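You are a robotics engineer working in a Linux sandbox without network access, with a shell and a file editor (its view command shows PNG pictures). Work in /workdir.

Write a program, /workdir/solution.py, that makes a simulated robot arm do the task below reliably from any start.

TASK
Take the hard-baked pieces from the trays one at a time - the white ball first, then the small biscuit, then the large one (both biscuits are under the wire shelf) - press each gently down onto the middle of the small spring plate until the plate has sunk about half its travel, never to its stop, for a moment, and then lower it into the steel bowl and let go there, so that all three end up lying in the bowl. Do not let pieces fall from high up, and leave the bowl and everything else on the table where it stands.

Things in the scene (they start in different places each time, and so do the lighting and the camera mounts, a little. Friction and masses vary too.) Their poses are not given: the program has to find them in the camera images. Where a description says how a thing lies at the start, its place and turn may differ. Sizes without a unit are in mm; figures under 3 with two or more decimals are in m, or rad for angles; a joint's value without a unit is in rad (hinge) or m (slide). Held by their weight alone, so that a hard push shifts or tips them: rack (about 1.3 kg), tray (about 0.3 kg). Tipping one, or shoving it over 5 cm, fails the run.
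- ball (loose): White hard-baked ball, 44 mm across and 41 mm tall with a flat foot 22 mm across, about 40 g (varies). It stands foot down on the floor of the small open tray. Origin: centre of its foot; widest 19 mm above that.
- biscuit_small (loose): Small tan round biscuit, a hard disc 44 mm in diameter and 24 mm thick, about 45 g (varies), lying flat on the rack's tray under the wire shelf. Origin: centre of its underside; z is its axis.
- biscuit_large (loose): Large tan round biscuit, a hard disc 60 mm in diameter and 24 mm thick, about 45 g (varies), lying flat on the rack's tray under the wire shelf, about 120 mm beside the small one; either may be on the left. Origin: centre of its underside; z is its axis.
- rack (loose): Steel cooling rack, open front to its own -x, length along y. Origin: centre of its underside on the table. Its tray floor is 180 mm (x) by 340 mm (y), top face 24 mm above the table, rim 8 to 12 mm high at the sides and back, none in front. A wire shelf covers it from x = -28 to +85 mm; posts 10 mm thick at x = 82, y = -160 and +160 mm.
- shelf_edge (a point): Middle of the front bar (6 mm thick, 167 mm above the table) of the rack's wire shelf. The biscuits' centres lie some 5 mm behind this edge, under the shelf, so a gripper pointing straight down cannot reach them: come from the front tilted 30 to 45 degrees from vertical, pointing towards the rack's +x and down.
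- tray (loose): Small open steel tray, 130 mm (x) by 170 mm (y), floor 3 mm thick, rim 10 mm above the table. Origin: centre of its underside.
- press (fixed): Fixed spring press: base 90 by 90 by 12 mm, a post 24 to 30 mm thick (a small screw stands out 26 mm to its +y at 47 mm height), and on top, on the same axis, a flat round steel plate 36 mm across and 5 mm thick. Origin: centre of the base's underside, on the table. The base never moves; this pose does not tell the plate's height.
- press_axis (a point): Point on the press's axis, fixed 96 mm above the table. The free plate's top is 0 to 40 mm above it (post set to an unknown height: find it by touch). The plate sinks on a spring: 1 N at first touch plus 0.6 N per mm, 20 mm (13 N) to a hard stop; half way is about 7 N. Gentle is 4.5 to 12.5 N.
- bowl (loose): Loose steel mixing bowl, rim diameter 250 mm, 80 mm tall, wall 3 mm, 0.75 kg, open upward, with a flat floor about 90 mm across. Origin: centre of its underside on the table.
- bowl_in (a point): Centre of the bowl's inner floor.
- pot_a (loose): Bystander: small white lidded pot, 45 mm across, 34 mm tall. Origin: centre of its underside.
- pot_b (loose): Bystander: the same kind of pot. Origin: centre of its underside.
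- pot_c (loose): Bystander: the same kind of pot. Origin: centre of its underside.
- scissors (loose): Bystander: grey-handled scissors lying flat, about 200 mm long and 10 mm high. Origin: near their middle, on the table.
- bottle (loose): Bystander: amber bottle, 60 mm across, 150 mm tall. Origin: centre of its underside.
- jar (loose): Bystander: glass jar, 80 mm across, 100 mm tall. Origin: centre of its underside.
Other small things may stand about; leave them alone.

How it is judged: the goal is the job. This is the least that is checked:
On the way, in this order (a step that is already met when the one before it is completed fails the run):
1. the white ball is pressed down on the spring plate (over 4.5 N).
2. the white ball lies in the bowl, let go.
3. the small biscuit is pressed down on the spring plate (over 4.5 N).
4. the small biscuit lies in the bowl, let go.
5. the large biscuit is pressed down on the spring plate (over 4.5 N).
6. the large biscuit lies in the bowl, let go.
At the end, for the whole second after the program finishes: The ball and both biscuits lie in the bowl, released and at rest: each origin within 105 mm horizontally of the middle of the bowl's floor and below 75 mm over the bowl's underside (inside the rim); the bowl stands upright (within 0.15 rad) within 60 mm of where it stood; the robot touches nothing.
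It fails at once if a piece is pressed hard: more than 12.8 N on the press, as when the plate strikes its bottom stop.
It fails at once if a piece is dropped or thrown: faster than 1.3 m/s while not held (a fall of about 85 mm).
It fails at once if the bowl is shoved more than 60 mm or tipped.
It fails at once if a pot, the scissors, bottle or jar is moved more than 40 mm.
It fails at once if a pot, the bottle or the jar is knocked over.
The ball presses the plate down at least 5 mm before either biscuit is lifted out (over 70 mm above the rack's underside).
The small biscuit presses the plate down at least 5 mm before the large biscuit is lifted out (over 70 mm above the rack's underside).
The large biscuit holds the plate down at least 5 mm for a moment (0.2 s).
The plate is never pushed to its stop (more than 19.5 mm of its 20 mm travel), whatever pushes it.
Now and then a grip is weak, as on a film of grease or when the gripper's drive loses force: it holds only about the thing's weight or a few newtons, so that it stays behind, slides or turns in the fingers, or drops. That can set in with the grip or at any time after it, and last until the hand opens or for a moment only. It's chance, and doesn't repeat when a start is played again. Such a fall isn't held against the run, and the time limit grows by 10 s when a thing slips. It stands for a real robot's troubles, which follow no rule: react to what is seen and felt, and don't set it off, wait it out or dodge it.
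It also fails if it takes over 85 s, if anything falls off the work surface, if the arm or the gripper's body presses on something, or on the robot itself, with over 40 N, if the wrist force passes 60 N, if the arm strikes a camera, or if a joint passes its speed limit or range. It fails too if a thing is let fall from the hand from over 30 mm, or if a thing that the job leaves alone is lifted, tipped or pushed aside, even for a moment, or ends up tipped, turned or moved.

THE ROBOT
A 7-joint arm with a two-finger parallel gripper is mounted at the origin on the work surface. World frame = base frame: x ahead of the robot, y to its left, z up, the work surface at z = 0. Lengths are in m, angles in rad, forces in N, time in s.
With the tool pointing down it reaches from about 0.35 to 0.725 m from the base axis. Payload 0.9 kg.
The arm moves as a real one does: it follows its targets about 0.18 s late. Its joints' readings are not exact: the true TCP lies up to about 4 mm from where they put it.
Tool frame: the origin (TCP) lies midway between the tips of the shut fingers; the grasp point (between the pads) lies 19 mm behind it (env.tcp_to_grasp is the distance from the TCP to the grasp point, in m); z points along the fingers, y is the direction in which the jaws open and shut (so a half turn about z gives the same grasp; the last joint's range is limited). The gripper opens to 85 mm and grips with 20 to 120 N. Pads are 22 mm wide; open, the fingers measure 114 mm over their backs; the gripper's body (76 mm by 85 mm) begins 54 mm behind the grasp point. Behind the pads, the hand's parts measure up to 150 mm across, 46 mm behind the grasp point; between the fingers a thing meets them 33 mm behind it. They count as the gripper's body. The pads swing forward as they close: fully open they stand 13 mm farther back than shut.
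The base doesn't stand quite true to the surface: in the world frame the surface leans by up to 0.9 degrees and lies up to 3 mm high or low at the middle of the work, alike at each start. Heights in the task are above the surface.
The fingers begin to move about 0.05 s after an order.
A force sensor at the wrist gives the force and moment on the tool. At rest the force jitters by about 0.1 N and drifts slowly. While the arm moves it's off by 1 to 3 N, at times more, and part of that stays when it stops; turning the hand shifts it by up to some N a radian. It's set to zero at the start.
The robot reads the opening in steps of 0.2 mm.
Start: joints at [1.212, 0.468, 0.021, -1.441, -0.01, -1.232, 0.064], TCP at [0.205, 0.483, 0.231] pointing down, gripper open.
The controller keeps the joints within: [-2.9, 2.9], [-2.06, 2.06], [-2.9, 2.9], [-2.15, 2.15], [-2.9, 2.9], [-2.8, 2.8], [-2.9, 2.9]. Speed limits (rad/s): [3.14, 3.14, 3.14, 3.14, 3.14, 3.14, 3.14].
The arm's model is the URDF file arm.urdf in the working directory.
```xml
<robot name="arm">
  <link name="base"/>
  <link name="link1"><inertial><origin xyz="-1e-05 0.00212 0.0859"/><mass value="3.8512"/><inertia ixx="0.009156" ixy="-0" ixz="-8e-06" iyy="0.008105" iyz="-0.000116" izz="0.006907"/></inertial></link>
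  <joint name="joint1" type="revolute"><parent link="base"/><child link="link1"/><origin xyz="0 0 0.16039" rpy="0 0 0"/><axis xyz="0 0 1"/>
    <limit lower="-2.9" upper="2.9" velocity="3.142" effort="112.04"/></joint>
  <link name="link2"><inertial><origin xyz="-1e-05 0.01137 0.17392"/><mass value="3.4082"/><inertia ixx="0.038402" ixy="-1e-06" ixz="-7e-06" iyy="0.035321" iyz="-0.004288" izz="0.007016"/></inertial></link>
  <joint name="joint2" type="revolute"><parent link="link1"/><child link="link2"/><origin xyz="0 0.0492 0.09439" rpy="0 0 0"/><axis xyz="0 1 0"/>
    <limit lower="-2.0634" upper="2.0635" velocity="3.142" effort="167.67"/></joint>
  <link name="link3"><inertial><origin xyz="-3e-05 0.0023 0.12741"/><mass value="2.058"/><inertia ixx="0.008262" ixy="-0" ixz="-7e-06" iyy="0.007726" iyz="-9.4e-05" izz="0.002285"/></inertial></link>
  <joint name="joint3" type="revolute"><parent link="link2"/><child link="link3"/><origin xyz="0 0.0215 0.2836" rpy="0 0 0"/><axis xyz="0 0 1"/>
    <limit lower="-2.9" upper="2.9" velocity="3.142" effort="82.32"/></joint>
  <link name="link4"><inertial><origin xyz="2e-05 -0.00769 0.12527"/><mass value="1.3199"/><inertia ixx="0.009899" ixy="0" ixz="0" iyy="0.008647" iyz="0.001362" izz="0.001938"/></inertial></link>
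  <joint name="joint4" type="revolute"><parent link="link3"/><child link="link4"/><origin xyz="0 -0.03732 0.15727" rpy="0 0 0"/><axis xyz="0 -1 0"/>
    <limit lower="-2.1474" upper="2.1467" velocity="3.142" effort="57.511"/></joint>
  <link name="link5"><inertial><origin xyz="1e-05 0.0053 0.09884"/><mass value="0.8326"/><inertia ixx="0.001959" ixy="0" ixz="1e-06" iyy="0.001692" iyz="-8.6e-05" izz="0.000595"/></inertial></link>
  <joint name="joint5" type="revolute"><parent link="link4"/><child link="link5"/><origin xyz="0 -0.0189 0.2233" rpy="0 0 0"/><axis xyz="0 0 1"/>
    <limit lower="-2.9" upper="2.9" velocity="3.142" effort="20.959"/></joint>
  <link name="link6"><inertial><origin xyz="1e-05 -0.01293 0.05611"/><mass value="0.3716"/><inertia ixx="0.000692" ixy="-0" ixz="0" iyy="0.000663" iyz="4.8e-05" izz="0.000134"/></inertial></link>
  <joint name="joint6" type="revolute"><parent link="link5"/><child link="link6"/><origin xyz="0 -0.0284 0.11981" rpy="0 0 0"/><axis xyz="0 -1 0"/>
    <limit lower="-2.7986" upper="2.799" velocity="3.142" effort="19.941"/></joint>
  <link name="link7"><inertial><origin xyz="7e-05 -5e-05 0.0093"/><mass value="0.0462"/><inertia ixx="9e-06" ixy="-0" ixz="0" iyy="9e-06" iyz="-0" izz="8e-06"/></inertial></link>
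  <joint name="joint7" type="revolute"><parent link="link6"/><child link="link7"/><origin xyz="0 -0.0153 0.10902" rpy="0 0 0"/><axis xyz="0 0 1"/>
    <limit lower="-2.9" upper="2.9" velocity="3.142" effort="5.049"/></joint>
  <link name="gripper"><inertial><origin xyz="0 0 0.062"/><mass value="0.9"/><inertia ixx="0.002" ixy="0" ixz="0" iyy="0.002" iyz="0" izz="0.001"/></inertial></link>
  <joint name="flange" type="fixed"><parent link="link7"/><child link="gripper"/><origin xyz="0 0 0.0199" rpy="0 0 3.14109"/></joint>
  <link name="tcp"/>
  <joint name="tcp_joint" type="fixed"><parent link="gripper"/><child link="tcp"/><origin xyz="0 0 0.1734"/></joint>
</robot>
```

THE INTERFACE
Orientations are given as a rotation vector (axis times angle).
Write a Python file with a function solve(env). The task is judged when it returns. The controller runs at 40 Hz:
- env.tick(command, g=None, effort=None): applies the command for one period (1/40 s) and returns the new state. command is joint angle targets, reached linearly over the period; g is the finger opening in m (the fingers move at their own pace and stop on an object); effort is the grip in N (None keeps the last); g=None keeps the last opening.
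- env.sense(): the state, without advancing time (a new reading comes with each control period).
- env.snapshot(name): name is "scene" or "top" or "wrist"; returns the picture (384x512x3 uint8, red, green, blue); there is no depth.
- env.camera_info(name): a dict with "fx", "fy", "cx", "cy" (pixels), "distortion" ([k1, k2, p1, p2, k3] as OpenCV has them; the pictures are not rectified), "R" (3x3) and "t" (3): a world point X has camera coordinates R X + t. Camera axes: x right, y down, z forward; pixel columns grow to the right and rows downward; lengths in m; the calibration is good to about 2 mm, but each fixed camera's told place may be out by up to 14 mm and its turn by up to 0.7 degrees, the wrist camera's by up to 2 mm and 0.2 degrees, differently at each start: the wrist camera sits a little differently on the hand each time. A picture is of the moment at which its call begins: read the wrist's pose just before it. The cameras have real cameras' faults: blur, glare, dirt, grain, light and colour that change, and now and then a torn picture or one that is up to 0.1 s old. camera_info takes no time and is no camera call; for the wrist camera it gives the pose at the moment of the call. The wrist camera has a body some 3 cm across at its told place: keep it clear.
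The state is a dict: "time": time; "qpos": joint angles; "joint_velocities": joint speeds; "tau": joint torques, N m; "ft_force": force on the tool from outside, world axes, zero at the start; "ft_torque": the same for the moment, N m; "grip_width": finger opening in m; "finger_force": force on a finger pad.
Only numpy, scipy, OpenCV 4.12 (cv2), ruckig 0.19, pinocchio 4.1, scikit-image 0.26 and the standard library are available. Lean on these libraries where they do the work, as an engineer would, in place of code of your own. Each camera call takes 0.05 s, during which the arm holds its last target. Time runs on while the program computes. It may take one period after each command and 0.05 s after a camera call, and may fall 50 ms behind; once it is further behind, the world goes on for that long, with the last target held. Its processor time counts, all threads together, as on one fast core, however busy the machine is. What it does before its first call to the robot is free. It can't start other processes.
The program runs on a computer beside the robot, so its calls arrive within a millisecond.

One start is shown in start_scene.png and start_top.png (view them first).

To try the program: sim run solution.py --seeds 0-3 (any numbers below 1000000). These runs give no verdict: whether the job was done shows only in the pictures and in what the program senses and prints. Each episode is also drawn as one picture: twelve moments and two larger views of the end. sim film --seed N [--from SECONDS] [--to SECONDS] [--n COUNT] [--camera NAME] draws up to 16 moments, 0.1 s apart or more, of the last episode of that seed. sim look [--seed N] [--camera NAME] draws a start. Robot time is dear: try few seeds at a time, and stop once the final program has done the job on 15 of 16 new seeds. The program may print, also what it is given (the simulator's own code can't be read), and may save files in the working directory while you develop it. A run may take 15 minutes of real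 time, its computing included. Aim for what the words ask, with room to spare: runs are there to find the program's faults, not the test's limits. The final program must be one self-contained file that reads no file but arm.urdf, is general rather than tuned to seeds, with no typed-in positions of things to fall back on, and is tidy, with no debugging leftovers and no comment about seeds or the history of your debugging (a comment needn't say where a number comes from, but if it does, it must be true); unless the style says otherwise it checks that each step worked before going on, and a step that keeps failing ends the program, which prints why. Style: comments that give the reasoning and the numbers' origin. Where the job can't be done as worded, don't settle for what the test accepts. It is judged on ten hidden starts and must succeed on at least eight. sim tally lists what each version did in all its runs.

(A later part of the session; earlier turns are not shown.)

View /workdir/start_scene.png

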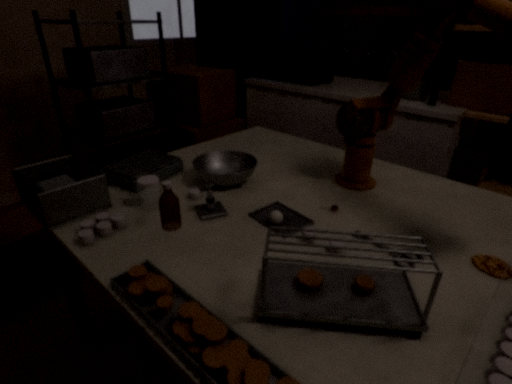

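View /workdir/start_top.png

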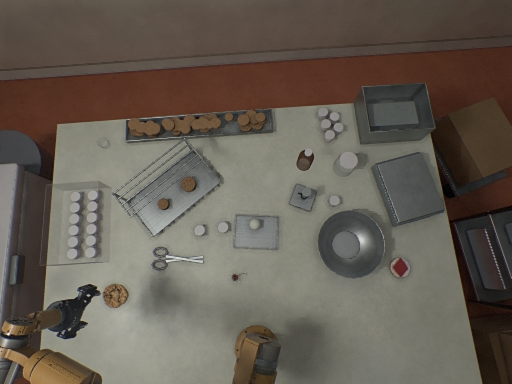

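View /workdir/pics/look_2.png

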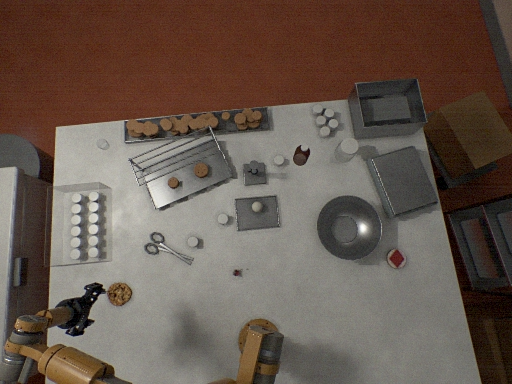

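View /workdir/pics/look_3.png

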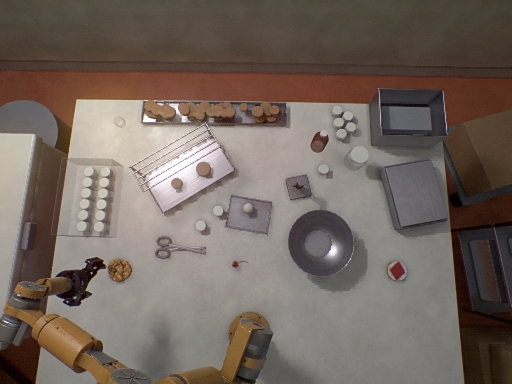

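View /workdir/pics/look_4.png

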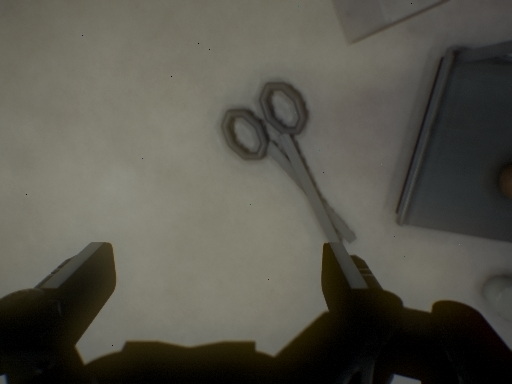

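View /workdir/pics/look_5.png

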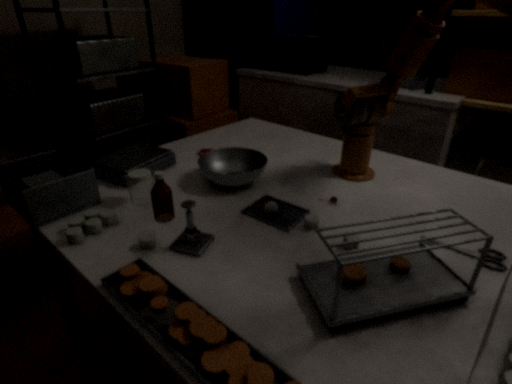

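```bash
cd /workdir; mkdir -p data; cat > probe.py <<'E'
import numpy as np, pickle, time, os
def solve(env):
    d={'s':env.sense()}
    for n in ('top','scene','wrist'):
        d[n]=[env.snapshot(n) for _ in range(3)]; d[n+'_i']=env.camera_info(n)
    k=len(os.listdir('data'))
    pickle.dump(d,open(f'data/p{k}.pkl','wb'))
    np.set_printoptions(precision=4,suppress=True)
    print(k,d['s'],[d[n+'_i'] for n in ('top','scene','wrist')], env.tcp_to_grasp, [a for a in dir(env) if a[0]!='_'])
E
sim run probe.py --seeds 0-1; ls data pics
```

```text
seed 0: ran (1.75 s)
  peaks (forces smoothed over 0.04 s; joint_speed as a share of its limit): {'wrist_N': 0.06, 'joint_speed': 0.0}
  printed:
    1 {'time': 0.0, 'qpos': array([ 1.2124,  0.469 ,  0.0206, -1.4421, -0.0097, -1.232 ,  0.0644]), 'joint_velocities': array([-0.004 , -0.0016, -0.0032,  0.0001,  0.0021,  0.0065,  0.0005]), 'tau': array([  0.0607, -27.7155,  -0.9248,   8.2281,  -0.4809,   0.0054,
             0.0129]), 'ft_force': array([0., 0., 0.]), 'ft_torque': array([-0.004 , -0.0026, -0.006 ]), 'finger_force': 0.0, 'grip_width': 0.085306} [{'fx': 313.576, 'fy': 313.208, 'cx': 259.348, 'cy': 194.332, 'distortion': array([-0.0529,  0.0582,  0.0001,  0.0002, -0.0191]), 'R': array([[-0.0308, -0.9995, -0.0058],
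           [-0.9763,  0.0314, -0.214 ],
           [ 0.2141, -0.0009, -0.9768]]), 't': array([-0.0399,  0.5565,  1.1478])}, {'fx': 343.84000000000003, 'fy': 343.68000000000006, 'cx': 256.3, 'cy': 191.82, 'distortion': array([-0.028 ,  0.0185,  0.    ,  0.    ,  0.    ]), 'R': array([[-0.6839,  0.7294,  0.0139],
           [ 0.3541,  0.3486, -0.8678],
           [-0.6378, -0.5886, -0.4967]]), 't': array([ 0.3841, -0.068 ,  1.3384])}, {'fx': 347.0, 'fy': 346.504, 'cx': 255.55599999999998, 'cy': 187.796, 'distortion': array([-0.0549,  0.062 ,  0.0002, -0.    , -0.021 ]), 'R': array([[ 0.9208, -0.39  , -0.0001],
           [-0.3763, -0.8885,  0.2626],
           [-0.1026, -0.2418, -0.9649]]), 't': array([-0.0135,  0.4715,  0.5158])}] 0.0187 ['IKError', 'camera_info', 'sense', 'snapshot', 'tcp_to_grasp', 'tick']
seed 1: ran (1.75 s)
  peaks (forces smoothed over 0.04 s; joint_speed as a share of its limit): {'wrist_N': 0.06, 'joint_speed': 0.0}
  printed:
    0 {'time': 0.0, 'qpos': array([ 1.2124,  0.4691,  0.0206, -1.4421, -0.0097, -1.232 ,  0.0644]), 'joint_velocities': array([-0.0034, -0.0002,  0.0042,  0.0035,  0.0025,  0.0035,  0.0017]), 'tau': array([  0.0625, -27.7015,  -0.918 ,   8.2448,  -0.4684,   0.0108,
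             0.0126]), 'ft_force': array([0., 0., 0.]), 'ft_torque': array([ 0.0059, -0.0135,  0.004 ]), 'finger_force': 0.0, 'grip_width': 0.085306} [{'fx': 313.576, 'fy': 313.208, 'cx': 259.348, 'cy': 194.332, 'distortion': array([-0.0529,  0.0582,  0.0001,  0.0002, -0.0191]), 'R': array([[-0.0393, -0.9991, -0.0179],
           [-0.9741,  0.0423, -0.222 ],
           [ 0.2225,  0.0087, -0.9749]]), 't': array([-0.0096,  0.5422,  1.1637])}, {'fx': 343.84000000000003, 'fy': 343.68000000000006, 'cx': 256.3, 'cy': 191.82, 'distortion': array([-0.028 ,  0.0185,  0.    ,  0.    ,  0.    ]), 'R': array([[-0.6658,  0.7461,  0.0084],
           [ 0.3546,  0.3262, -0.8763],
           [-0.6565, -0.5804, -0.4817]]), 't': array([ 0.3766, -0.088 ,  1.3174])}, {'fx': 347.0, 'fy': 346.504, 'cx': 255.55599999999998, 'cy': 187.796, 'distortion': array([-0.0549,  0.062 ,  0.0002, -0.    , -0.021 ]), 'R': array([[ 0.9208, -0.39  , -0.0001],
           [-0.3763, -0.8885,  0.2626],
           [-0.1026, -0.2418, -0.9649]]), 't': array([-0.0135,  0.4715,  0.5158])}] 0.0187 ['IKError', 'camera_info', 'sense', 'snapshot', 'tcp_to_grasp', 'tick']
2 run
data:
p0.pkl
p1.pkl

pics:
look_1.png
look_2.png
look_3.png
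look_4.png
look_5.png
```

```bash
cd /workdir; cat > t1.py <<'E'
import numpy as np, pickle, pinocchio as pin, cv2
np.set_printoptions(precision=4,suppress=True)
m=pin.buildModelFromUrdf('arm.urdf'); D=m.createData(); f=m.getFrameId('tcp')
d=pickle.load(open('data/p0.pkl','rb'))
pin.framesForwardKinematics(m,D,d['s']['qpos']); T=D.oMf[f]; print(T)
for n in ('top','scene','wrist'):
    i=d[n+'_i']; c=-i['R'].T@i['t']; print(n,c)
print(T.rotation.T@(c-T.translation)); print(T.rotation.T@i['R'].T)
for k in (0,1):
  d=pickle.load(open(f'data/p{k}.pkl','rb'))
  i=d['top_i']
  K=np.array([[i['fx'],0,i['cx']],[0,i['fy'],i['cy']],[0,0,1]])
  xs=np.arange(0.95,-0.05,-0.0015); ys=np.arange(0.75,-0.75,-0.0015)
  X,Y=np.meshgrid(xs,ys,indexing='ij'); P=np.stack([X,Y,0*X],-1).reshape(-1,3)
  uv=cv2.projectPoints(P,cv2.Rodrigues(i['R'])[0],i['t'],K,i['distortion'])[0].reshape(len(xs),len(ys),2).astype('f4')
  im=cv2.remap(np.median(d['top'],0).astype('u1'),uv,None,cv2.INTER_CUBIC)[...,::-1].copy()
  for x in np.arange(0,1,.1): cv2.putText(im,'%.1f'%x,(0,int((0.95-x)/.0015)),0,.4,(0,255,0))
  for y in np.arange(-.7,.8,.1): cv2.putText(im,'|%.1f'%y,(int((0.75-y)/.0015),12),0,.4,(0,255,0))
  cv2.imwrite(f'o{k}.png',im)
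E
python t1.py
```

View /workdir/o0.png

```bash
cd /workdir; mkdir -p looks; for s in $(seq 10 33); do p=$(sim look --seed $s --camera top | cut -d' ' -f2); mv $p looks/top_$s.png; done; python -c "
import cv2,numpy as np
for k in range(2):
  ims=[cv2.resize(cv2.imread(f'looks/top_{s}.png')[80:320,80:440],None,fx=1.4,fy=1.4) for s in range(10+12*k,22+12*k)]
  cv2.imwrite(f'm{k}.png',np.vstack([np.hstack(ims[i:i+3]) for i in range(0,12,3)]))
"
```

View /workdir/m0.png

View /workdir/m1.png

```text
  R =
     0.39008     0.920781 -0.000641662
     0.92078    -0.390081  -0.00134058
 -0.00148468  -6.7894e-05    -0.999999
  p = 0.204623 0.483097 0.230673

top [ 0.2688 -0.0427  1.2547]
scene [1.1469 0.5124 0.5544]
wrist [0.2428 0.5384 0.3739]
[ 0.0656  0.0136 -0.1433]
[[ 0.0001 -0.9653 -0.2612]
 [ 1.      0.0001 -0.0001]
 [ 0.0001 -0.2612  0.9653]]
```

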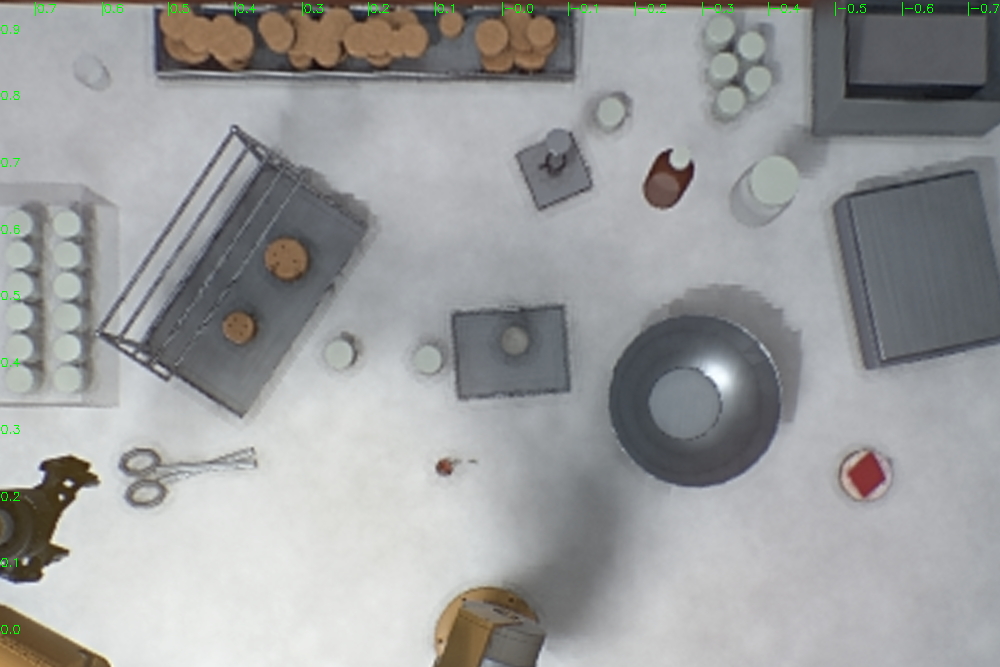

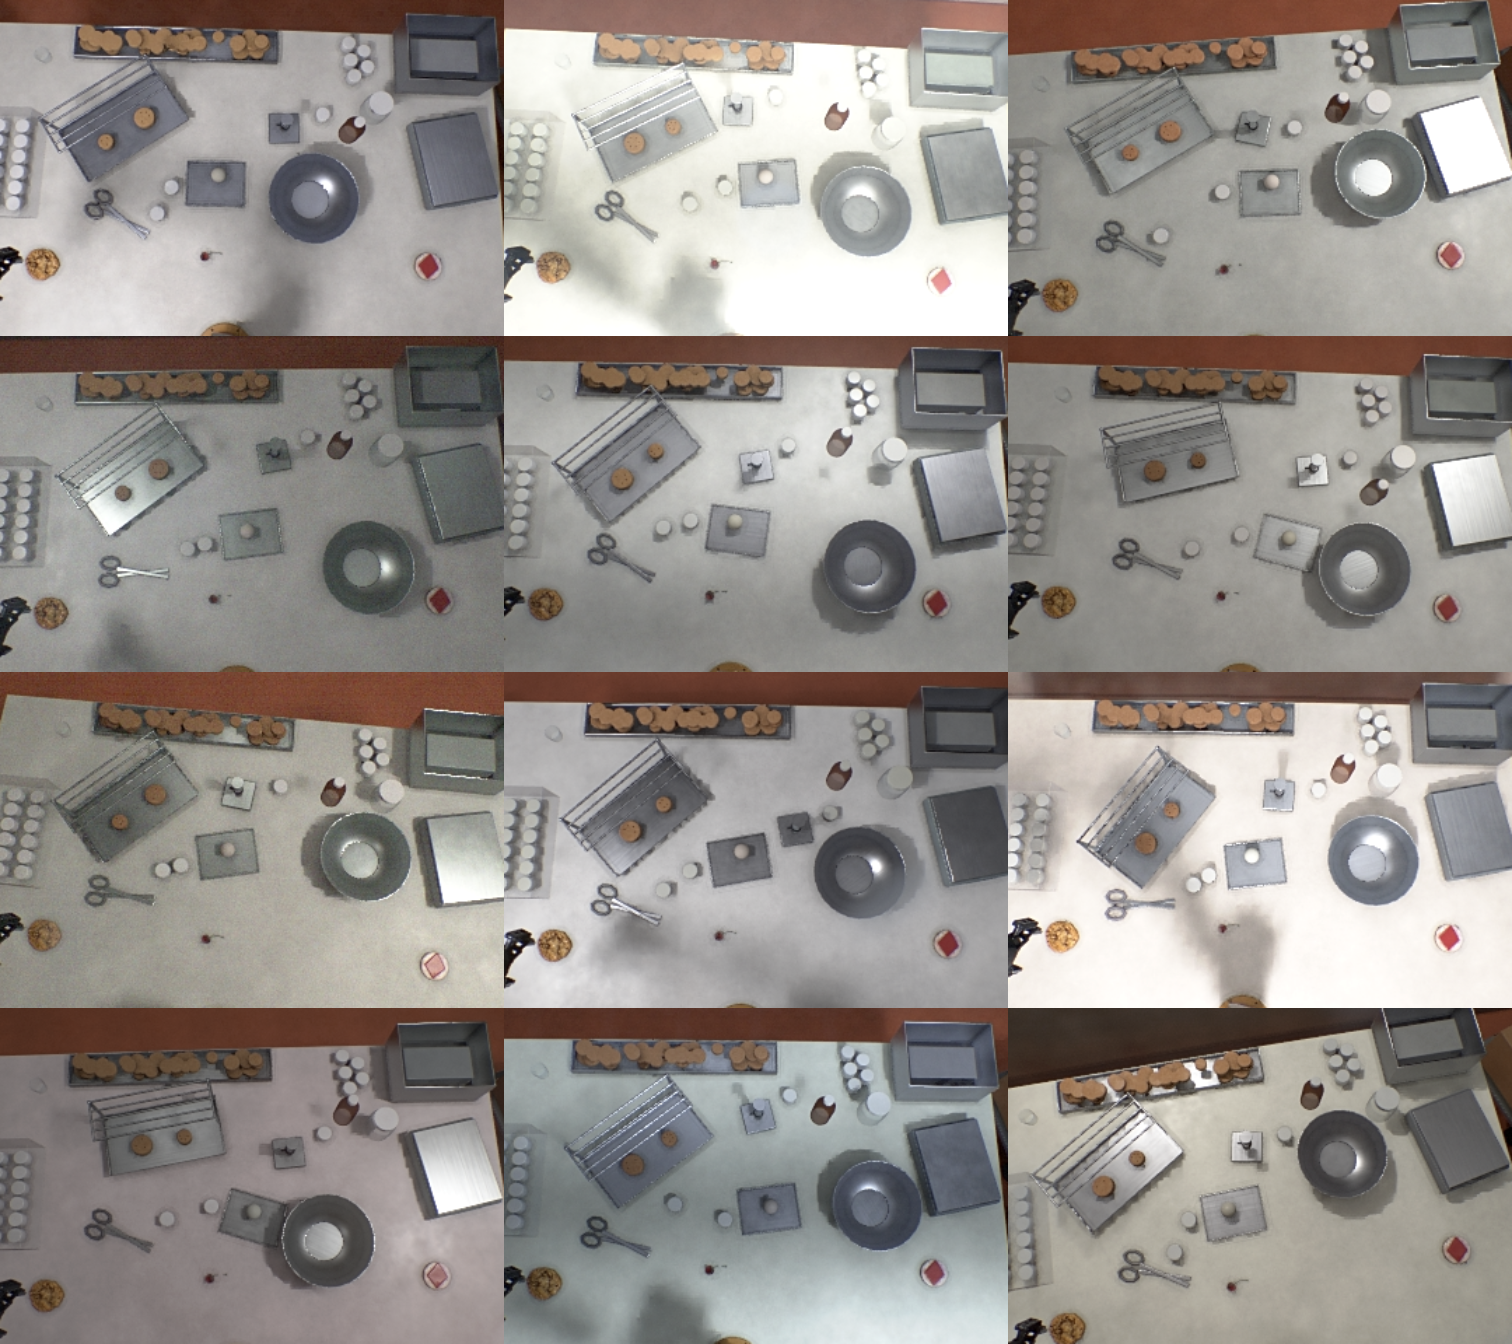

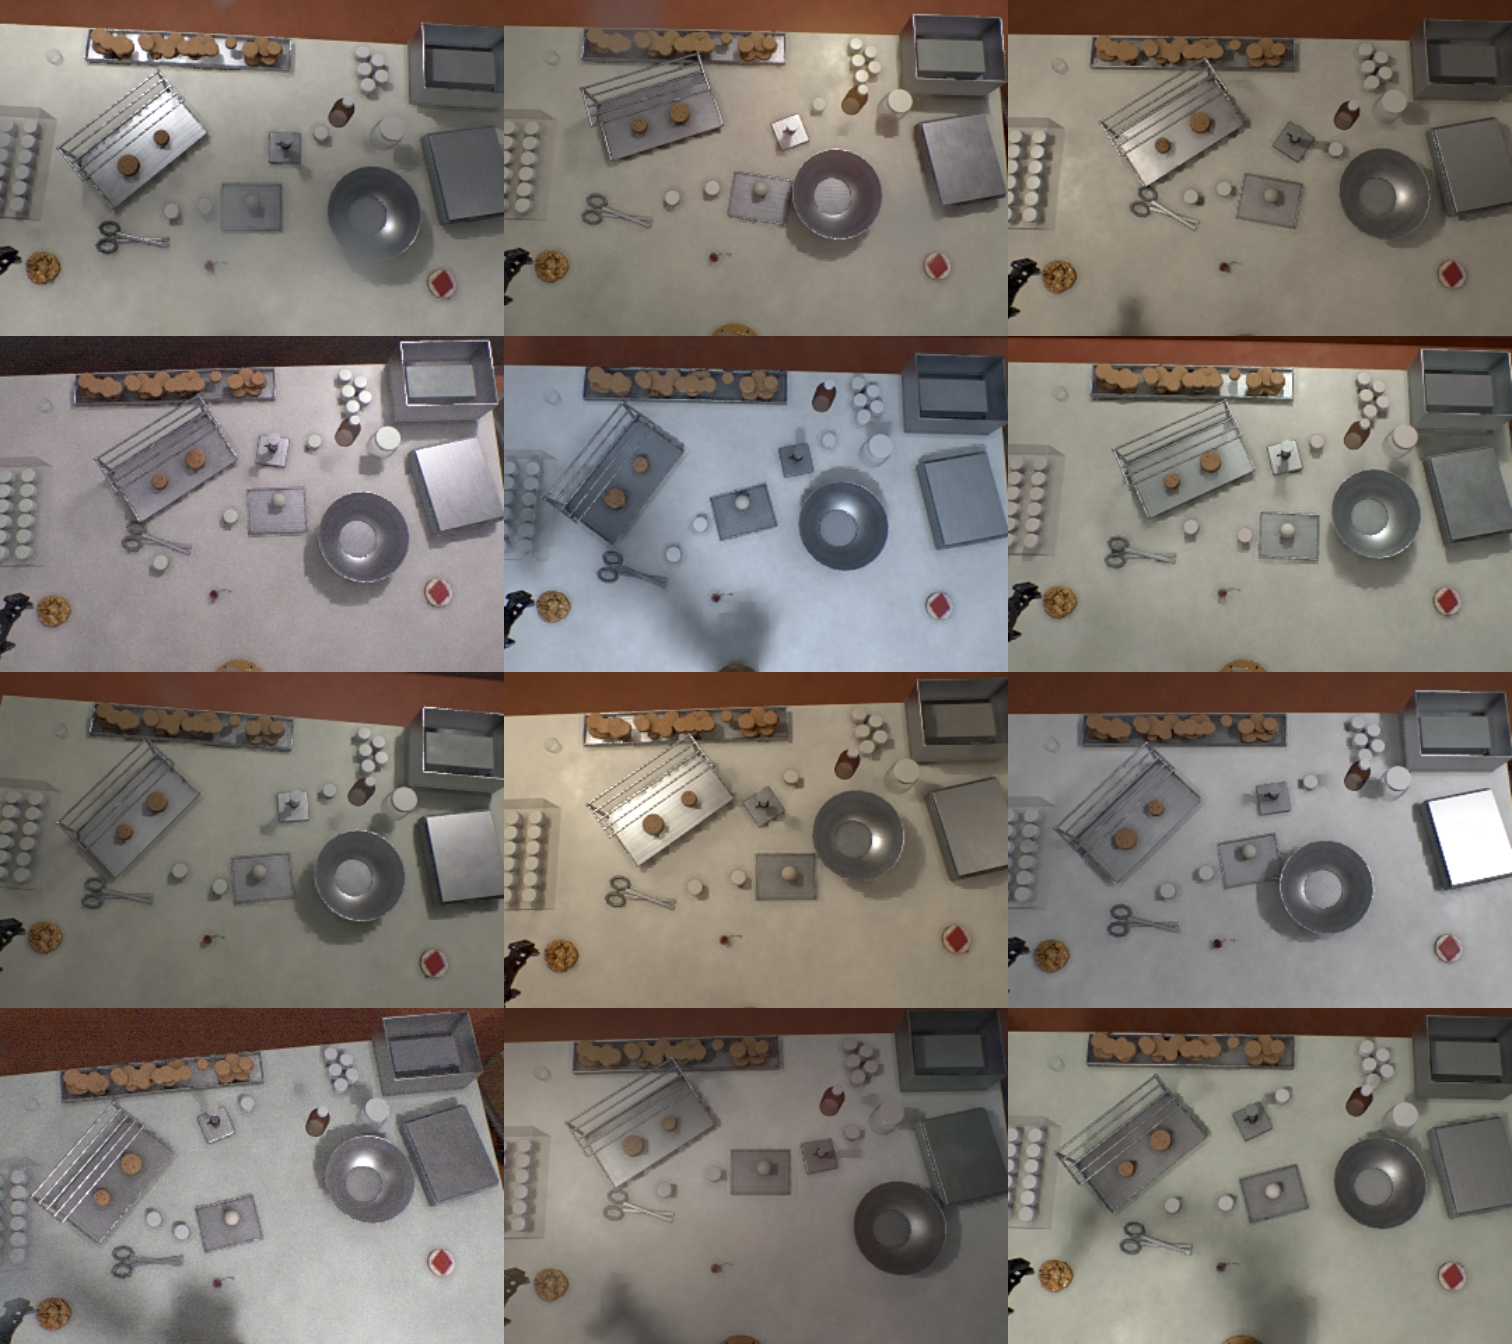

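```bash
cd /workdir; for s in $(seq 34 69); do p=$(sim look --seed $s --camera top | cut -d' ' -f2); mv $p looks/top_$s.png; done
cat > reg.py <<'E'
# offline only: approximate top-camera pose for the 'look' pictures, from the fixed clutter
import numpy as np,cv2,pickle,glob
d=pickle.load(open('data/p0.pkl','rb')); i=d['top_i']
K=np.array([[i['fx'],0,i['cx']],[0,i['fy'],i['cy']],[0,0,1]]); dist=i['distortion']
ref=np.median(d['top'],0).astype('u1')
def back(uv,z):
    n=cv2.undistortPoints(np.float32(uv).reshape(-1,1,2),K,dist).reshape(-1,2); r=np.c_[n,np.ones(len(n))]@i['R']; c=-i['R'].T@i['t']
    return c+r*((z-c[2])/r[:,2])[:,None]
def prep(im):
    f=np.log(im.astype('f4')+15); f=cv2.GaussianBlur(f,(0,0),1)-cv2.GaussianBlur(f,(0,0),6); return f
L=[(396,268),(234,271),(145,123),(185,122),(215,121),(255,118),(331,124),(85,200),(85,235),(245,330),(380,110),(420,135),(385,165),(430,205),(392,218),(65,118)]
Z=[.01,.01,.03,.03,.03,.03,.03,.03,.03,.0,.06,.08,.05,.05,.04,0]
P=np.array([back([l],z)[0] for l,z in zip(L,Z)])
R=prep(ref); out={}
for f in sorted(glob.glob('looks/top_*.png')):
    im=cv2.imread(f)[...,::-1]; I=prep(im); uv=[]
    for (u,v) in L:
        T=R[v-14:v+15,u-14:u+15]; u0,v0=max(u-50,0),max(v-50,0)
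        s=cv2.matchTemplate(I[v0:v+51,u0:u+51],T,cv2.TM_CCOEFF_NORMED); l=cv2.minMaxLoc(s)[3]; uv.append((u0+l[0]+14,v0+l[1]+14))
    ok,rv,tv,inl=cv2.solvePnPRansac(P,np.float64(uv),K,dist,cv2.Rodrigues(i['R'])[0],i['t'].reshape(3,1).copy(),True,1000,2.5)
    Rm=cv2.Rodrigues(rv)[0]; print(f,len(inl),(-Rm.T@tv).ravel().round(3))
    out[int(f[10:-4])]=(im.copy(),dict(i,R=Rm,t=tv.ravel()))
pickle.dump(out,open('tops.pkl','wb'))
E
python reg.py
```

```text
looks/top_10.png 15 [ 0.297 -0.048  1.263]
looks/top_11.png 13 [ 0.274 -0.052  1.262]
looks/top_12.png 12 [ 0.29  -0.037  1.25 ]
looks/top_13.png 13 [ 0.312 -0.054  1.257]
looks/top_14.png 11 [ 0.298 -0.057  1.249]
looks/top_15.png 15 [ 0.277 -0.05   1.262]
looks/top_16.png 8 [ 0.335 -0.059  1.284]
looks/top_17.png 14 [ 0.31  -0.031  1.246]
looks/top_18.png 16 [ 0.271 -0.063  1.254]
looks/top_19.png 12 [ 0.32  -0.058  1.264]
looks/top_20.png 12 [ 0.304 -0.031  1.261]
looks/top_21.png 11 [ 0.308 -0.043  1.241]
looks/top_22.png 11 [ 0.293 -0.056  1.231]
looks/top_23.png 10 [ 0.261 -0.047  1.253]
looks/top_24.png 13 [ 0.308 -0.032  1.252]
looks/top_25.png 12 [ 0.288 -0.077  1.268]
looks/top_26.png 16 [ 0.296 -0.031  1.262]
looks/top_27.png 13 [ 0.276 -0.032  1.259]
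looks/top_28.png 11 [ 0.302 -0.059  1.261]
looks/top_29.png 11 [ 0.304 -0.058  1.237]
looks/top_30.png 13 [ 0.317 -0.071  1.245]
looks/top_31.png 13 [ 0.262 -0.055  1.257]
looks/top_32.png 10 [ 0.297 -0.048  1.24 ]
looks/top_33.png 15 [ 0.292 -0.045  1.228]
looks/top_34.png 13 [ 0.287 -0.038  1.267]
looks/top_35.png 15 [ 0.275 -0.038  1.226]
looks/top_36.png 12 [ 0.291 -0.038  1.239]
looks/top_37.png 14 [ 0.296 -0.024  1.244]
looks/top_38.png 11 [ 0.268 -0.042  1.247]
looks/top_39.png 13 [ 0.286 -0.057  1.262]
looks/top_40.png 13 [ 0.294 -0.033  1.254]
looks/top_41.png 12 [ 0.271 -0.056  1.23 ]
looks/top_42.png 11 [ 0.289 -0.038  1.246]
looks/top_43.png 15 [ 0.302 -0.057  1.227]
looks/top_44.png 14 [ 0.313 -0.043  1.256]
looks/top_45.png 15 [ 0.267 -0.045  1.231]
looks/top_46.png 16 [ 0.276 -0.041  1.251]
looks/top_47.png 9 [ 0.316 -0.052  1.24 ]
looks/top_48.png 10 [ 0.278 -0.04   1.231]
looks/top_49.png 9 [ 0.284 -0.063  1.241]
looks/top_50.png 13 [ 0.331 -0.065  1.239]
looks/top_51.png 14 [ 0.316 -0.029  1.263]
looks/top_52.png 14 [ 0.324 -0.041  1.259]
looks/top_53.png 11 [ 0.321 -0.044  1.252]
looks/top_54.png 16 [ 0.288 -0.026  1.251]
looks/top_55.png 15 [ 0.283 -0.038  1.265]
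looks/top_56.png 15 [ 0.294 -0.058  1.259]
looks/top_57.png 16 [ 0.284 -0.035  1.246]
looks/top_58.png 11 [ 0.258 -0.056  1.247]
looks/top_59.png 9 [ 0.291 -0.036  1.236]
looks/top_60.png 13 [ 0.315 -0.071  1.266]
looks/top_61.png 14 [ 0.28  -0.058  1.245]
looks/top_62.png 16 [ 0.292 -0.037  1.262]
looks/top_63.png 11 [ 0.313 -0.031  1.236]
looks/top_64.png 15 [ 0.287 -0.05   1.226]
looks/top_65.png 11 [ 0.319 -0.075  1.239]
looks/top_66.png 15 [ 0.278 -0.035  1.236]
looks/top_67.png 15 [ 0.296 -0.054  1.238]
looks/top_68.png 9 [ 0.224 -0.093  1.21 ]
looks/top_69.png 11 [ 0.325 -0.056  1.265]
```

```bash
cd /workdir; cat > vis.py <<'E'
import numpy as np, cv2
from scipy import ndimage

class View:
    def __init__(self, image, info):
        self.image = image
        self.K = np.array([[info['fx'], 0, info['cx']], [0, info['fy'], info['cy']], [0, 0, 1]])
        self.dist = np.asarray(info['distortion'], float)
        self.R, self.t = np.asarray(info['R'], float), np.asarray(info['t'], float)
        self.eye = -self.R.T @ self.t
        self.log = np.log(image.astype(np.float32) + 12)

    def project(self, X):
        c = np.asarray(X) @ self.R.T + self.t
        z = np.maximum(c[..., 2], 1e-3)
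        x, y = c[..., 0] / z, c[..., 1] / z
        k1, k2, p1, p2, k3 = self.dist
        r2 = np.minimum(x * x + y * y, 1.3)
        s = 1 + r2 * (k1 + r2 * (k2 + r2 * k3))
        u = x * s + 2 * p1 * x * y + p2 * (r2 + 2 * x * x)
        v = y * s + 2 * p2 * x * y + p1 * (r2 + 2 * y * y)
        return np.stack([u * self.K[0, 0] + self.K[0, 2], v * self.K[1, 1] + self.K[1, 2]], -1)

class Plan:
    def __init__(self, view, centre, half, z, cell):
        self.cell, self.z = cell, z
        n = np.round(np.broadcast_to(half, 2) / cell).astype(int)
        self.origin = np.asarray(centre[:2]) - n * cell
        x, y = np.meshgrid(self.origin[0] + cell * np.arange(2 * n[0] + 1), self.origin[1] + cell * np.arange(2 * n[1] + 1))
        self.xy = np.stack([x, y], -1)
        uv = view.project(np.stack([x, y, np.full_like(x, z)], -1)).astype(np.float32)
        self.log = cv2.remap(view.log, uv, None, cv2.INTER_LINEAR, borderMode=cv2.BORDER_REPLICATE)
        grey = cv2.GaussianBlur(self.log.mean(2), (0, 0), 0.8)
        self.gx = cv2.Sobel(grey, cv2.CV_32F, 1, 0) / 8
        self.gy = cv2.Sobel(grey, cv2.CV_32F, 0, 1) / 8
        self.floor = 2.5 * np.median(np.hypot(self.gx, self.gy)) + 0.003
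        self.bins = [self.edges(a) for a in np.arange(24) * np.pi / 24]
    def edges(self, angle):
        c, s = np.float32(np.cos(angle)), np.float32(np.sin(angle))
        e = np.maximum(np.abs(c * self.gx + s * self.gy) - 1.5 * np.abs(c * self.gy - s * self.gx), 0)
        return e / (e + np.float32(self.floor))
    def outline_score(self, offsets, normals):
        pad = int(np.abs(offsets).max() / self.cell) + 2
        h, w = self.gx.shape
        total = np.zeros((h + 2 * pad, w + 2 * pad), np.float32)
        for (i, j), a in zip(np.round(offsets / self.cell).astype(int), normals):
            total[pad - j:pad - j + h, pad - i:pad - i + w] += self.bins[int(round(a * 24 / np.pi)) % 24]
        return total[pad:-pad, pad:-pad] / len(offsets)
    def circle(self, radius, n=32):
        a = np.arange(n) * 2 * np.pi / n
        return self.outline_score(radius * np.c_[np.cos(a), np.sin(a)], a)
    def rectangle(self, sx, sy, yaws):
        best, best_yaw = np.zeros_like(self.gx), np.zeros_like(self.gx)
        for yaw in yaws:
            score = 1
            for k in range(4):
                a = yaw + k * np.pi / 2
                depth, length = (sx, sy) if k % 2 == 0 else (sy, sx)
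                n, t = np.array([np.cos(a), np.sin(a)]), np.array([-np.sin(a), np.cos(a)])
                pts = depth / 2 * n + np.linspace(-.42, .42, 8)[:, None] * length * t
                score = score * (self.outline_score(pts, [a] * 8) + 0.1)
            best_yaw[score > best] = yaw
            best = np.maximum(best, score)
        return best ** 0.25 - 0.1, best_yaw
    def distance(self, p):
        return np.hypot(self.xy[..., 0] - p[0], self.xy[..., 1] - p[1])
    def peak(self, score):
        k = np.unravel_index(np.argmax(score), score.shape)
        return np.r_[self.xy[k], self.z], float(score[k]), k
    def tan_blobs(self):
        rel = self.log - np.median(self.log[::3, ::3].reshape(-1, 3), 0)
        tan = cv2.GaussianBlur(rel[..., 0] - rel[..., 2], (0, 0), 1)
        n, labels, stats, centres = cv2.connectedComponentsWithStats((tan > 0.33).astype(np.uint8))
        out=[]
        for k in range(1,n):
            m = labels==k
            if stats[k,4]*self.cell**2<6e-4: continue
            m &= tan > 0.5*np.percentile(tan[m],80)
            out.append((self.xy[m].mean(0), 2*np.sqrt(m.sum()/np.pi)*self.cell, np.median(tan[m]), np.median((rel[...,0]-rel[...,1])[m])))
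        return out
E
cat > t2.py <<'E'
from vis import *
import pickle,time
np.set_printoptions(precision=3,suppress=True)
T=pickle.load(open('tops.pkl','rb')); res={}; ims=[]
for s,(im,info) in T.items():
    t=time.process_time(); cv2.setNumThreads(1)
    v=View(im,info)
    hi=Plan(v,(.53,0),(.4,.68),.08,.004); sc=hi.circle(.124,48); bowl,sb,_=hi.peak(sc); sb2=(sc*(hi.distance(bowl)>.04)).max()
    lo=Plan(v,(.53,0),(.32,.6),.01,.003); r=lo.distance((0,0)); ok=(r>.3)&(r<.8)&(lo.distance(bowl)>.125)
    sc,yw=lo.rectangle(.128,.168,np.radians(np.arange(-90,90,5))); sc*=ok; tray,st,k=lo.peak(sc); ty=yw[k]; st2=(sc*(lo.distance(tray)>.05)).max()
    ok&=lo.distance(tray)>.1
    sc,yw=lo.rectangle(.09,.09,np.radians(np.arange(0,90,7.5))); sc*=ok; pr,sp,k=lo.peak(sc); py=yw[k]; sp2=(sc*(lo.distance(pr)>.04)).max()
    mid=Plan(v,(.53,0),(.32,.6),.045,.003)
    bl=[b for b in mid.tan_blobs() if .035<b[1]<.08]
    pairs=sorted([(abs(np.linalg.norm(a[0]-b[0])-.12)+abs(a[1]-.047)+abs(b[1]-.063),a,b) for a in bl for b in bl if a is not b],key=lambda p:p[0])
    c,a,b=pairs[0]
    sc=mid.circle(.022,24)*(mid.distance(tray)<.06); ball,sl,_=mid.peak(sc)
    print(s,'bowl',bowl[:2],'%.2f %.2f'%(sb,sb2),'tray',tray[:2],'%.2f %.2f'%(st,st2),'press',pr[:2],'%.2f %.2f'%(sp,sp2),'bis %.3f %.3f'%(c,pairs[2][0] if len(pairs)>2 else 1),a[0],b[0],np.array([a[1],b[1],a[2],a[3]]),'%.2f'%sl,'t%.2f'%(time.process_time()-t))
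    res[s]=dict(bowl=bowl,tray=tray,press=pr,small=a[0],large=b[0],ball=ball)
    o=im[...,::-1].copy()
    for p in (bowl,tray,pr,np.r_[a[0],.045],np.r_[b[0],.045],ball): cv2.circle(o,tuple(v.project(p).astype(int).tolist()),2,(0,0,255),-1)
    ims.append(o[100:300,110:420])
cv2.imwrite('m0.png',np.vstack([np.hstack(ims[i:i+6]) for i in range(0,60,6)]))
pickle.dump(res,open('layouts.pkl','wb'))
E
python t2.py
```

```text
10 bowl [ 0.414 -0.208] 0.69 0.45 tray [0.455 0.06 ] 0.72 0.43 press [ 0.626 -0.135] 0.73 0.39 bis 0.025 0.054 [0.564 0.375] [0.637 0.27 ] [0.038 0.055 0.452 0.197] 0.75 t0.14
11 bowl [ 0.414 -0.32 ] 0.67 0.49 tray [ 0.482 -0.054] 0.65 0.48 press [0.698 0.051] 0.48 0.36 bis 0.283 0.840 [0.577 0.338] [0.227 0.523] [0.043 0.06  0.353 0.178] 0.64 t0.13
12 bowl [ 0.474 -0.36 ] 0.73 0.53 tray [ 0.446 -0.054] 0.55 0.44 press [ 0.65  -0.021] 0.58 0.43 bis 0.017 0.070 [0.589 0.325] [0.643 0.21 ] [0.042 0.058 0.499 0.285] 0.64 t0.12
13 bowl [ 0.334 -0.332] 0.63 0.37 tray [0.53  0.351] 0.51 0.48 press [ 0.656 -0.09 ] 0.51 0.36 bis 0.681 0.704 [ 0.842 -0.022] [ 0.243 -0.531] [0.049 0.05  0.421 0.22 ] 0.79 t0.12
14 bowl [ 0.334 -0.34 ] 0.63 0.44 tray [0.434 0.009] 0.62 0.42 press [ 0.611 -0.036] 0.62 0.38 bis 0.018 0.161 [0.647 0.249] [0.564 0.338] [0.039 0.056 0.449 0.212] 0.47 t0.11
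15 bowl [ 0.334 -0.304] 0.77 0.49 tray [ 0.398 -0.096] 0.71 0.45 press [ 0.623 -0.162] 0.61 0.42 bis 0.020 0.072 [0.627 0.165] [0.592 0.289] [0.041 0.057 0.487 0.246] 0.55 t0.11
16 bowl [ 0.514 -0.332] 0.68 0.49 tray [0.488 0.057] 0.62 0.38 press [0.683 0.03 ] 0.57 0.34 bis 0.024 0.048 [0.552 0.37 ] [0.644 0.277] [0.041 0.056 0.46  0.245] 0.45 t0.11
17 bowl [ 0.426 -0.288] 0.73 0.39 tray [0.461 0.033] 0.85 0.40 press [ 0.551 -0.126] 0.76 0.40 bis 0.011 0.068 [0.611 0.247] [0.532 0.338] [0.042 0.057 0.469 0.228] 0.77 t0.11
18 bowl [ 0.442 -0.328] 0.65 0.43 tray [ 0.431 -0.006] 0.68 0.41 press [ 0.641 -0.072] 0.52 0.40 bis 0.024 0.061 [0.577 0.237] [0.479 0.304] [0.035 0.053 0.436 0.221] 0.79 t0.11
19 bowl [ 0.342 -0.24 ] 0.77 0.48 tray [ 0.413 -0.036] 0.61 0.50 press [ 0.602 -0.15 ] 0.57 0.46 bis 0.026 0.077 [0.648 0.15 ] [0.627 0.272] [0.035 0.053 0.422 0.171] 0.49 t0.11
20 bowl [ 0.422 -0.376] 0.62 0.50 tray [ 0.422 -0.084] 0.61 0.45 press [ 0.698 -0.057] 0.43 0.41 bis 0.024 0.153 [0.616 0.202] [0.54  0.302] [0.037 0.054 0.456 0.251] 0.46 t0.12
21 bowl [ 0.554 -0.28 ] 0.66 0.49 tray [0.44  0.036] 0.62 0.58 press [ 0.626 -0.03 ] 0.64 0.43 bis 0.017 0.050 [0.639 0.281] [0.576 0.385] [0.038 0.057 0.437 0.226] 0.56 t0.11
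22 bowl [ 0.41  -0.344] 0.60 0.42 tray [0.485 0.357] 0.55 0.54 press [ 0.593 -0.108] 0.52 0.50 bis 0.021 0.042 [0.592 0.239] [0.508 0.323] [0.036 0.054 0.454 0.233] 0.48 t0.11
23 bowl [ 0.426 -0.256] 0.70 0.48 tray [ 0.425 -0.045] 0.56 0.48 press [ 0.611 -0.135] 0.70 0.39 bis 0.015 0.178 [0.613 0.302] [0.651 0.189] [0.039 0.057 0.453 0.186] 0.52 t0.10
24 bowl [ 0.454 -0.352] 0.66 0.42 tray [ 0.428 -0.048] 0.60 0.54 press [ 0.611 -0.111] 0.57 0.38 bis 0.021 0.053 [0.582 0.261] [0.65  0.159] [0.037 0.054 0.444 0.206] 0.53 t0.11
25 bowl [ 0.394 -0.336] 0.67 0.47 tray [ 0.485 -0.099] 0.59 0.42 press [ 0.671 -0.093] 0.52 0.38 bis 0.021 0.067 [0.57  0.231] [0.635 0.127] [0.037 0.054 0.43  0.221] 0.53 t0.12
26 bowl [ 0.45  -0.264] 0.70 0.49 tray [0.494 0.012] 0.80 0.46 press [ 0.653 -0.138] 0.68 0.38 bis 0.014 0.074 [0.619 0.309] [0.519 0.374] [0.04  0.057 0.462 0.229] 0.76 t0.12
27 bowl [ 0.474 -0.336] 0.63 0.49 tray [ 0.404 -0.102] 0.59 0.48 press [ 0.644 -0.084] 0.58 0.37 bis 0.019 0.072 [0.557 0.234] [0.617 0.126] [0.039 0.055 0.459 0.224] 0.56 t0.12
28 bowl [ 0.45  -0.316] 0.66 0.45 tray [ 0.437 -0.048] 0.60 0.49 press [ 0.644 -0.126] 0.59 0.37 bis 0.028 0.165 [0.527 0.347] [0.621 0.266] [0.036 0.051 0.409 0.205] 0.58 t0.11
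29 bowl [ 0.522 -0.288] 0.62 0.48 tray [ 0.419 -0.093] 0.73 0.61 press [ 0.626 -0.036] 0.58 0.44 bis 0.027 0.071 [0.641 0.175] [0.57  0.275] [0.037 0.049 0.438 0.211] 0.52 t0.11
30 bowl [ 0.402 -0.208] 0.75 0.50 tray [0.473 0.   ] 0.60 0.45 press [ 0.662 -0.069] 0.67 0.38 bis 0.013 0.067 [0.626 0.264] [0.537 0.345] [0.04  0.058 0.475 0.234] 0.58 t0.11
31 bowl [ 0.482 -0.368] 0.57 0.40 tray [0.416 0.033] 0.50 0.42 press [0.71  0.051] 0.47 0.36 bis 0.016 0.073 [0.512 0.381] [0.602 0.294] [0.04  0.058 0.455 0.236] 0.68 t0.12
32 bowl [ 0.346 -0.404] 0.74 0.43 tray [ 0.521 -0.048] 0.71 0.46 press [ 0.557 -0.216] 0.64 0.36 bis 0.163 0.708 [ 0.719 -0.258] [ 0.84  -0.023] [0.039 0.052 0.428 0.394] 0.41 t0.11
33 bowl [ 0.482 -0.34 ] 0.68 0.35 tray [ 0.455 -0.057] 0.71 0.46 press [0.668 0.009] 0.56 0.42 bis 0.021 0.047 [0.51 0.35] [0.594 0.26 ] [0.038 0.054 0.422 0.242] 0.74 t0.11
34 bowl [ 0.426 -0.36 ] 0.61 0.52 tray [ 0.467 -0.039] 0.75 0.43 press [ 0.689 -0.168] 0.54 0.38 bis 0.013 0.089 [0.64  0.242] [0.57  0.346] [0.043 0.059 0.507 0.243] 0.53 t0.11
35 bowl [ 0.43  -0.328] 0.71 0.45 tray [ 0.416 -0.081] 0.72 0.48 press [ 0.581 -0.132] 0.59 0.39 bis 0.022 0.064 [0.617 0.202] [0.529 0.295] [0.04  0.057 0.476 0.242] 0.65 t0.11
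36 bowl [ 0.494 -0.288] 0.63 0.51 tray [ 0.491 -0.006] 0.61 0.42 press [ 0.686 -0.105] 0.59 0.41 bis 0.027 0.143 [0.567 0.375] [0.644 0.273] [0.038 0.051 0.446 0.206] 0.54 t0.11
37 bowl [ 0.498 -0.352] 0.73 0.40 tray [0.428 0.033] 0.81 0.47 press [ 0.569 -0.108] 0.77 0.43 bis 0.017 0.044 [0.559 0.369] [0.644 0.283] [0.038 0.056 0.408 0.199] 0.80 t0.11
38 bowl [ 0.426 -0.376] 0.62 0.50 tray [ 0.434 -0.006] 0.61 0.45 press [ 0.575 -0.138] 0.60 0.37 bis 0.020 0.028 [0.657 0.203] [0.587 0.307] [0.039 0.056 0.452 0.21 ] 0.53 t0.11
39 bowl [ 0.462 -0.304] 0.58 0.45 tray [ 0.473 -0.012] 0.58 0.47 press [ 0.641 -0.06 ] 0.56 0.39 bis 0.016 0.103 [0.648 0.268] [0.578 0.367] [0.038 0.057 0.468 0.221] 0.47 t0.11
40 bowl [ 0.458 -0.292] 0.71 0.45 tray [ 0.455 -0.081] 0.73 0.47 press [ 0.614 -0.021] 0.75 0.43 bis 0.014 0.035 [0.649 0.233] [0.586 0.335] [0.041 0.056 0.46  0.247] 0.72 t0.12
41 bowl [ 0.514 -0.216] 0.64 0.43 tray [0.419 0.   ] 0.53 0.42 press [ 0.605 -0.048] 0.68 0.36 bis 0.936 1.000 [ 0.241 -0.531] [0.227 0.52 ] [0.049 0.066 0.546 0.62 ] 0.48 t0.11
42 bowl [ 0.402 -0.388] 0.58 0.47 tray [ 0.407 -0.066] 0.67 0.48 press [ 0.605 -0.102] 0.56 0.40 bis 0.021 0.034 [0.566 0.252] [0.63  0.153] [0.038 0.052 0.434 0.255] 0.59 t0.11
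43 bowl [ 0.422 -0.368] 0.75 0.36 tray [0.47 0.03] 0.82 0.47 press [0.656 0.03 ] 0.75 0.41 bis 0.013 0.069 [0.554 0.356] [0.654 0.284] [0.041 0.059 0.463 0.218] 0.87 t0.11
44 bowl [ 0.482 -0.272] 0.57 0.43 tray [ 0.416 -0.024] 0.60 0.56 press [ 0.626 -0.072] 0.59 0.42 bis 0.683 0.706 [ 0.841 -0.021] [ 0.242 -0.533] [0.049 0.05  0.423 0.217] 0.56 t0.11
45 bowl [ 0.442 -0.352] 0.67 0.36 tray [0.419 0.069] 0.71 0.47 press [ 0.542 -0.141] 0.47 0.41 bis 0.013 0.067 [0.59  0.304] [0.495 0.38 ] [0.041 0.058 0.474 0.202] 0.64 t0.12
46 bowl [ 0.438 -0.372] 0.63 0.39 tray [0.407 0.051] 0.73 0.44 press [ 0.569 -0.054] 0.58 0.34 bis 0.020 0.080 [0.575 0.344] [0.658 0.249] [0.04  0.057 0.459 0.207] 0.78 t0.11
47 bowl [ 0.386 -0.328] 0.67 0.46 tray [ 0.434 -0.108] 0.60 0.58 press [ 0.635 -0.084] 0.62 0.42 bis 0.680 0.709 [ 0.842 -0.023] [ 0.243 -0.531] [0.047 0.048 0.376 0.204] 0.52 t0.11
48 bowl [ 0.402 -0.316] 0.58 0.40 tray [ 0.422 -0.132] 0.55 0.50 press [ 0.695 -0.093] 0.45 0.42 bis 0.053 0.061 [0.844 0.16 ] [0.845 0.261] [0.038 0.038 0.42  0.214] 0.61 t0.11
49 bowl [ 0.438 -0.292] 0.57 0.45 tray [0.449 0.012] 0.62 0.59 press [ 0.548 -0.153] 0.63 0.44 bis 0.025 0.171 [0.574 0.309] [0.642 0.21 ] [0.036 0.049 0.442 0.204] 0.56 t0.11
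50 bowl [ 0.494 -0.372] 0.70 0.49 tray [ 0.413 -0.039] 0.65 0.50 press [ 0.566 -0.12 ] 0.71 0.39 bis 0.007 0.088 [0.568 0.345] [0.654 0.26 ] [0.044 0.059 0.505 0.25 ] 0.46 t0.11
51 bowl [ 0.398 -0.296] 0.70 0.42 tray [ 0.434 -0.06 ] 0.64 0.40 press [ 0.62  -0.105] 0.62 0.36 bis 0.015 0.038 [0.633 0.183] [0.565 0.286] [0.041 0.058 0.447 0.244] 0.57 t0.11
52 bowl [ 0.43 -0.22] 0.76 0.46 tray [0.443 0.054] 0.69 0.43 press [ 0.644 -0.183] 0.55 0.36 bis 0.017 0.047 [0.559 0.383] [0.628 0.282] [0.04  0.056 0.473 0.225] 0.61 t0.11
53 bowl [ 0.394 -0.236] 0.74 0.47 tray [ 0.401 -0.015] 0.57 0.49 press [ 0.638 -0.153] 0.48 0.38 bis 0.018 0.081 [0.666 0.236] [0.579 0.322] [0.039 0.055 0.45  0.219] 0.50 t0.11
54 bowl [ 0.47  -0.232] 0.69 0.46 tray [0.461 0.054] 0.64 0.44 press [0.629 0.006] 0.53 0.41 bis 0.017 0.101 [0.65  0.269] [0.58  0.373] [0.041 0.058 0.476 0.239] 0.67 t0.12
55 bowl [ 0.358 -0.296] 0.68 0.41 tray [ 0.431 -0.06 ] 0.65 0.47 press [ 0.635 -0.096] 0.46 0.36 bis 0.011 0.069 [0.591 0.282] [0.511 0.372] [0.041 0.058 0.464 0.224] 0.51 t0.12
56 bowl [ 0.386 -0.312] 0.68 0.45 tray [0.419 0.021] 0.72 0.47 press [ 0.524 -0.144] 0.65 0.40 bis 0.017 0.075 [0.557 0.302] [0.643 0.214] [0.04  0.055 0.447 0.229] 0.56 t0.12
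57 bowl [ 0.514 -0.368] 0.69 0.36 tray [ 0.446 -0.036] 0.69 0.45 press [ 0.686 -0.039] 0.52 0.38 bis 0.015 0.051 [0.664 0.158] [0.617 0.273] [0.041 0.058 0.474 0.218] 0.71 t0.11
58 bowl [ 0.366 -0.34 ] 0.60 0.47 tray [ 0.458 -0.123] 0.58 0.52 press [ 0.662 -0.135] 0.47 0.38 bis 0.023 0.049 [0.664 0.145] [0.609 0.26 ] [0.039 0.055 0.434 0.236] 0.51 t0.11
59 bowl [ 0.302 -0.324] 0.73 0.38 tray [ 0.467 -0.012] 0.66 0.54 press [ 0.641 -0.078] 0.56 0.50 bis 0.941 1.000 [ 0.243 -0.53 ] [0.228 0.525] [0.045 0.066 0.448 0.566] 0.59 t0.11
60 bowl [ 0.386 -0.36 ] 0.70 0.52 tray [0.473 0.021] 0.71 0.45 press [ 0.68  -0.075] 0.64 0.34 bis 0.026 0.054 [0.592 0.322] [0.655 0.213] [0.036 0.052 0.431 0.228] 0.57 t0.12
61 bowl [ 0.414 -0.312] 0.66 0.53 tray [ 0.47  -0.096] 0.63 0.55 press [ 0.614 -0.072] 0.56 0.41 bis 0.051 0.195 [0.844 0.267] [0.844 0.407] [0.035 0.044 0.377 0.189] 0.51 t0.12
62 bowl [ 0.418 -0.32 ] 0.65 0.43 tray [ 0.413 -0.06 ] 0.67 0.42 press [ 0.656 -0.12 ] 0.50 0.43 bis 0.015 0.069 [0.576 0.26 ] [0.502 0.351] [0.041 0.057 0.488 0.223] 0.63 t0.12
63 bowl [ 0.394 -0.304] 0.73 0.47 tray [ 0.476 -0.033] 0.66 0.57 press [ 0.566 -0.198] 0.68 0.44 bis 0.031 0.051 [0.56 0.37] [0.644 0.274] [0.037 0.051 0.428 0.207] 0.57 t0.12
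64 bowl [ 0.546 -0.216] 0.66 0.37 tray [0.419 0.015] 0.79 0.44 press [ 0.692 -0.042] 0.69 0.42 bis 0.018 0.096 [0.654 0.234] [0.578 0.33 ] [0.039 0.056 0.439 0.268] 0.79 t0.12
65 bowl [ 0.466 -0.368] 0.69 0.46 tray [0.443 0.003] 0.51 0.34 press [ 0.686 -0.087] 0.34 0.32 bis 0.015 0.044 [0.593 0.261] [0.523 0.357] [0.04  0.056 0.514 0.192] 0.52 t0.12
66 bowl [ 0.514 -0.336] 0.72 0.34 tray [ 0.41  -0.081] 0.59 0.46 press [0.563 0.024] 0.56 0.38 bis 0.015 0.047 [0.655 0.177] [0.588 0.281] [0.04  0.057 0.466 0.238] 0.47 t0.12
67 bowl [ 0.422 -0.376] 0.73 0.32 tray [0.443 0.027] 0.66 0.46 press [ 0.635 -0.159] 0.57 0.41 bis 0.018 0.068 [0.572 0.288] [0.626 0.176] [0.04  0.057 0.48  0.221] 0.51 t0.12
68 bowl [ 0.466 -0.292] 0.57 0.46 tray [ 0.422 -0.048] 0.64 0.43 press [ 0.596 -0.09 ] 0.57 0.39 bis 0.017 0.084 [0.523 0.33 ] [0.605 0.245] [0.039 0.056 0.472 0.22 ] 0.47 t0.12
69 bowl [ 0.366 -0.272] 0.72 0.46 tray [ 0.434 -0.057] 0.47 0.34 press [ 0.65  -0.102] 0.44 0.31 bis 0.019 0.077 [0.465 0.331] [0.562 0.258] [0.037 0.055 0.432 0.199] 0.53 t0.11
```

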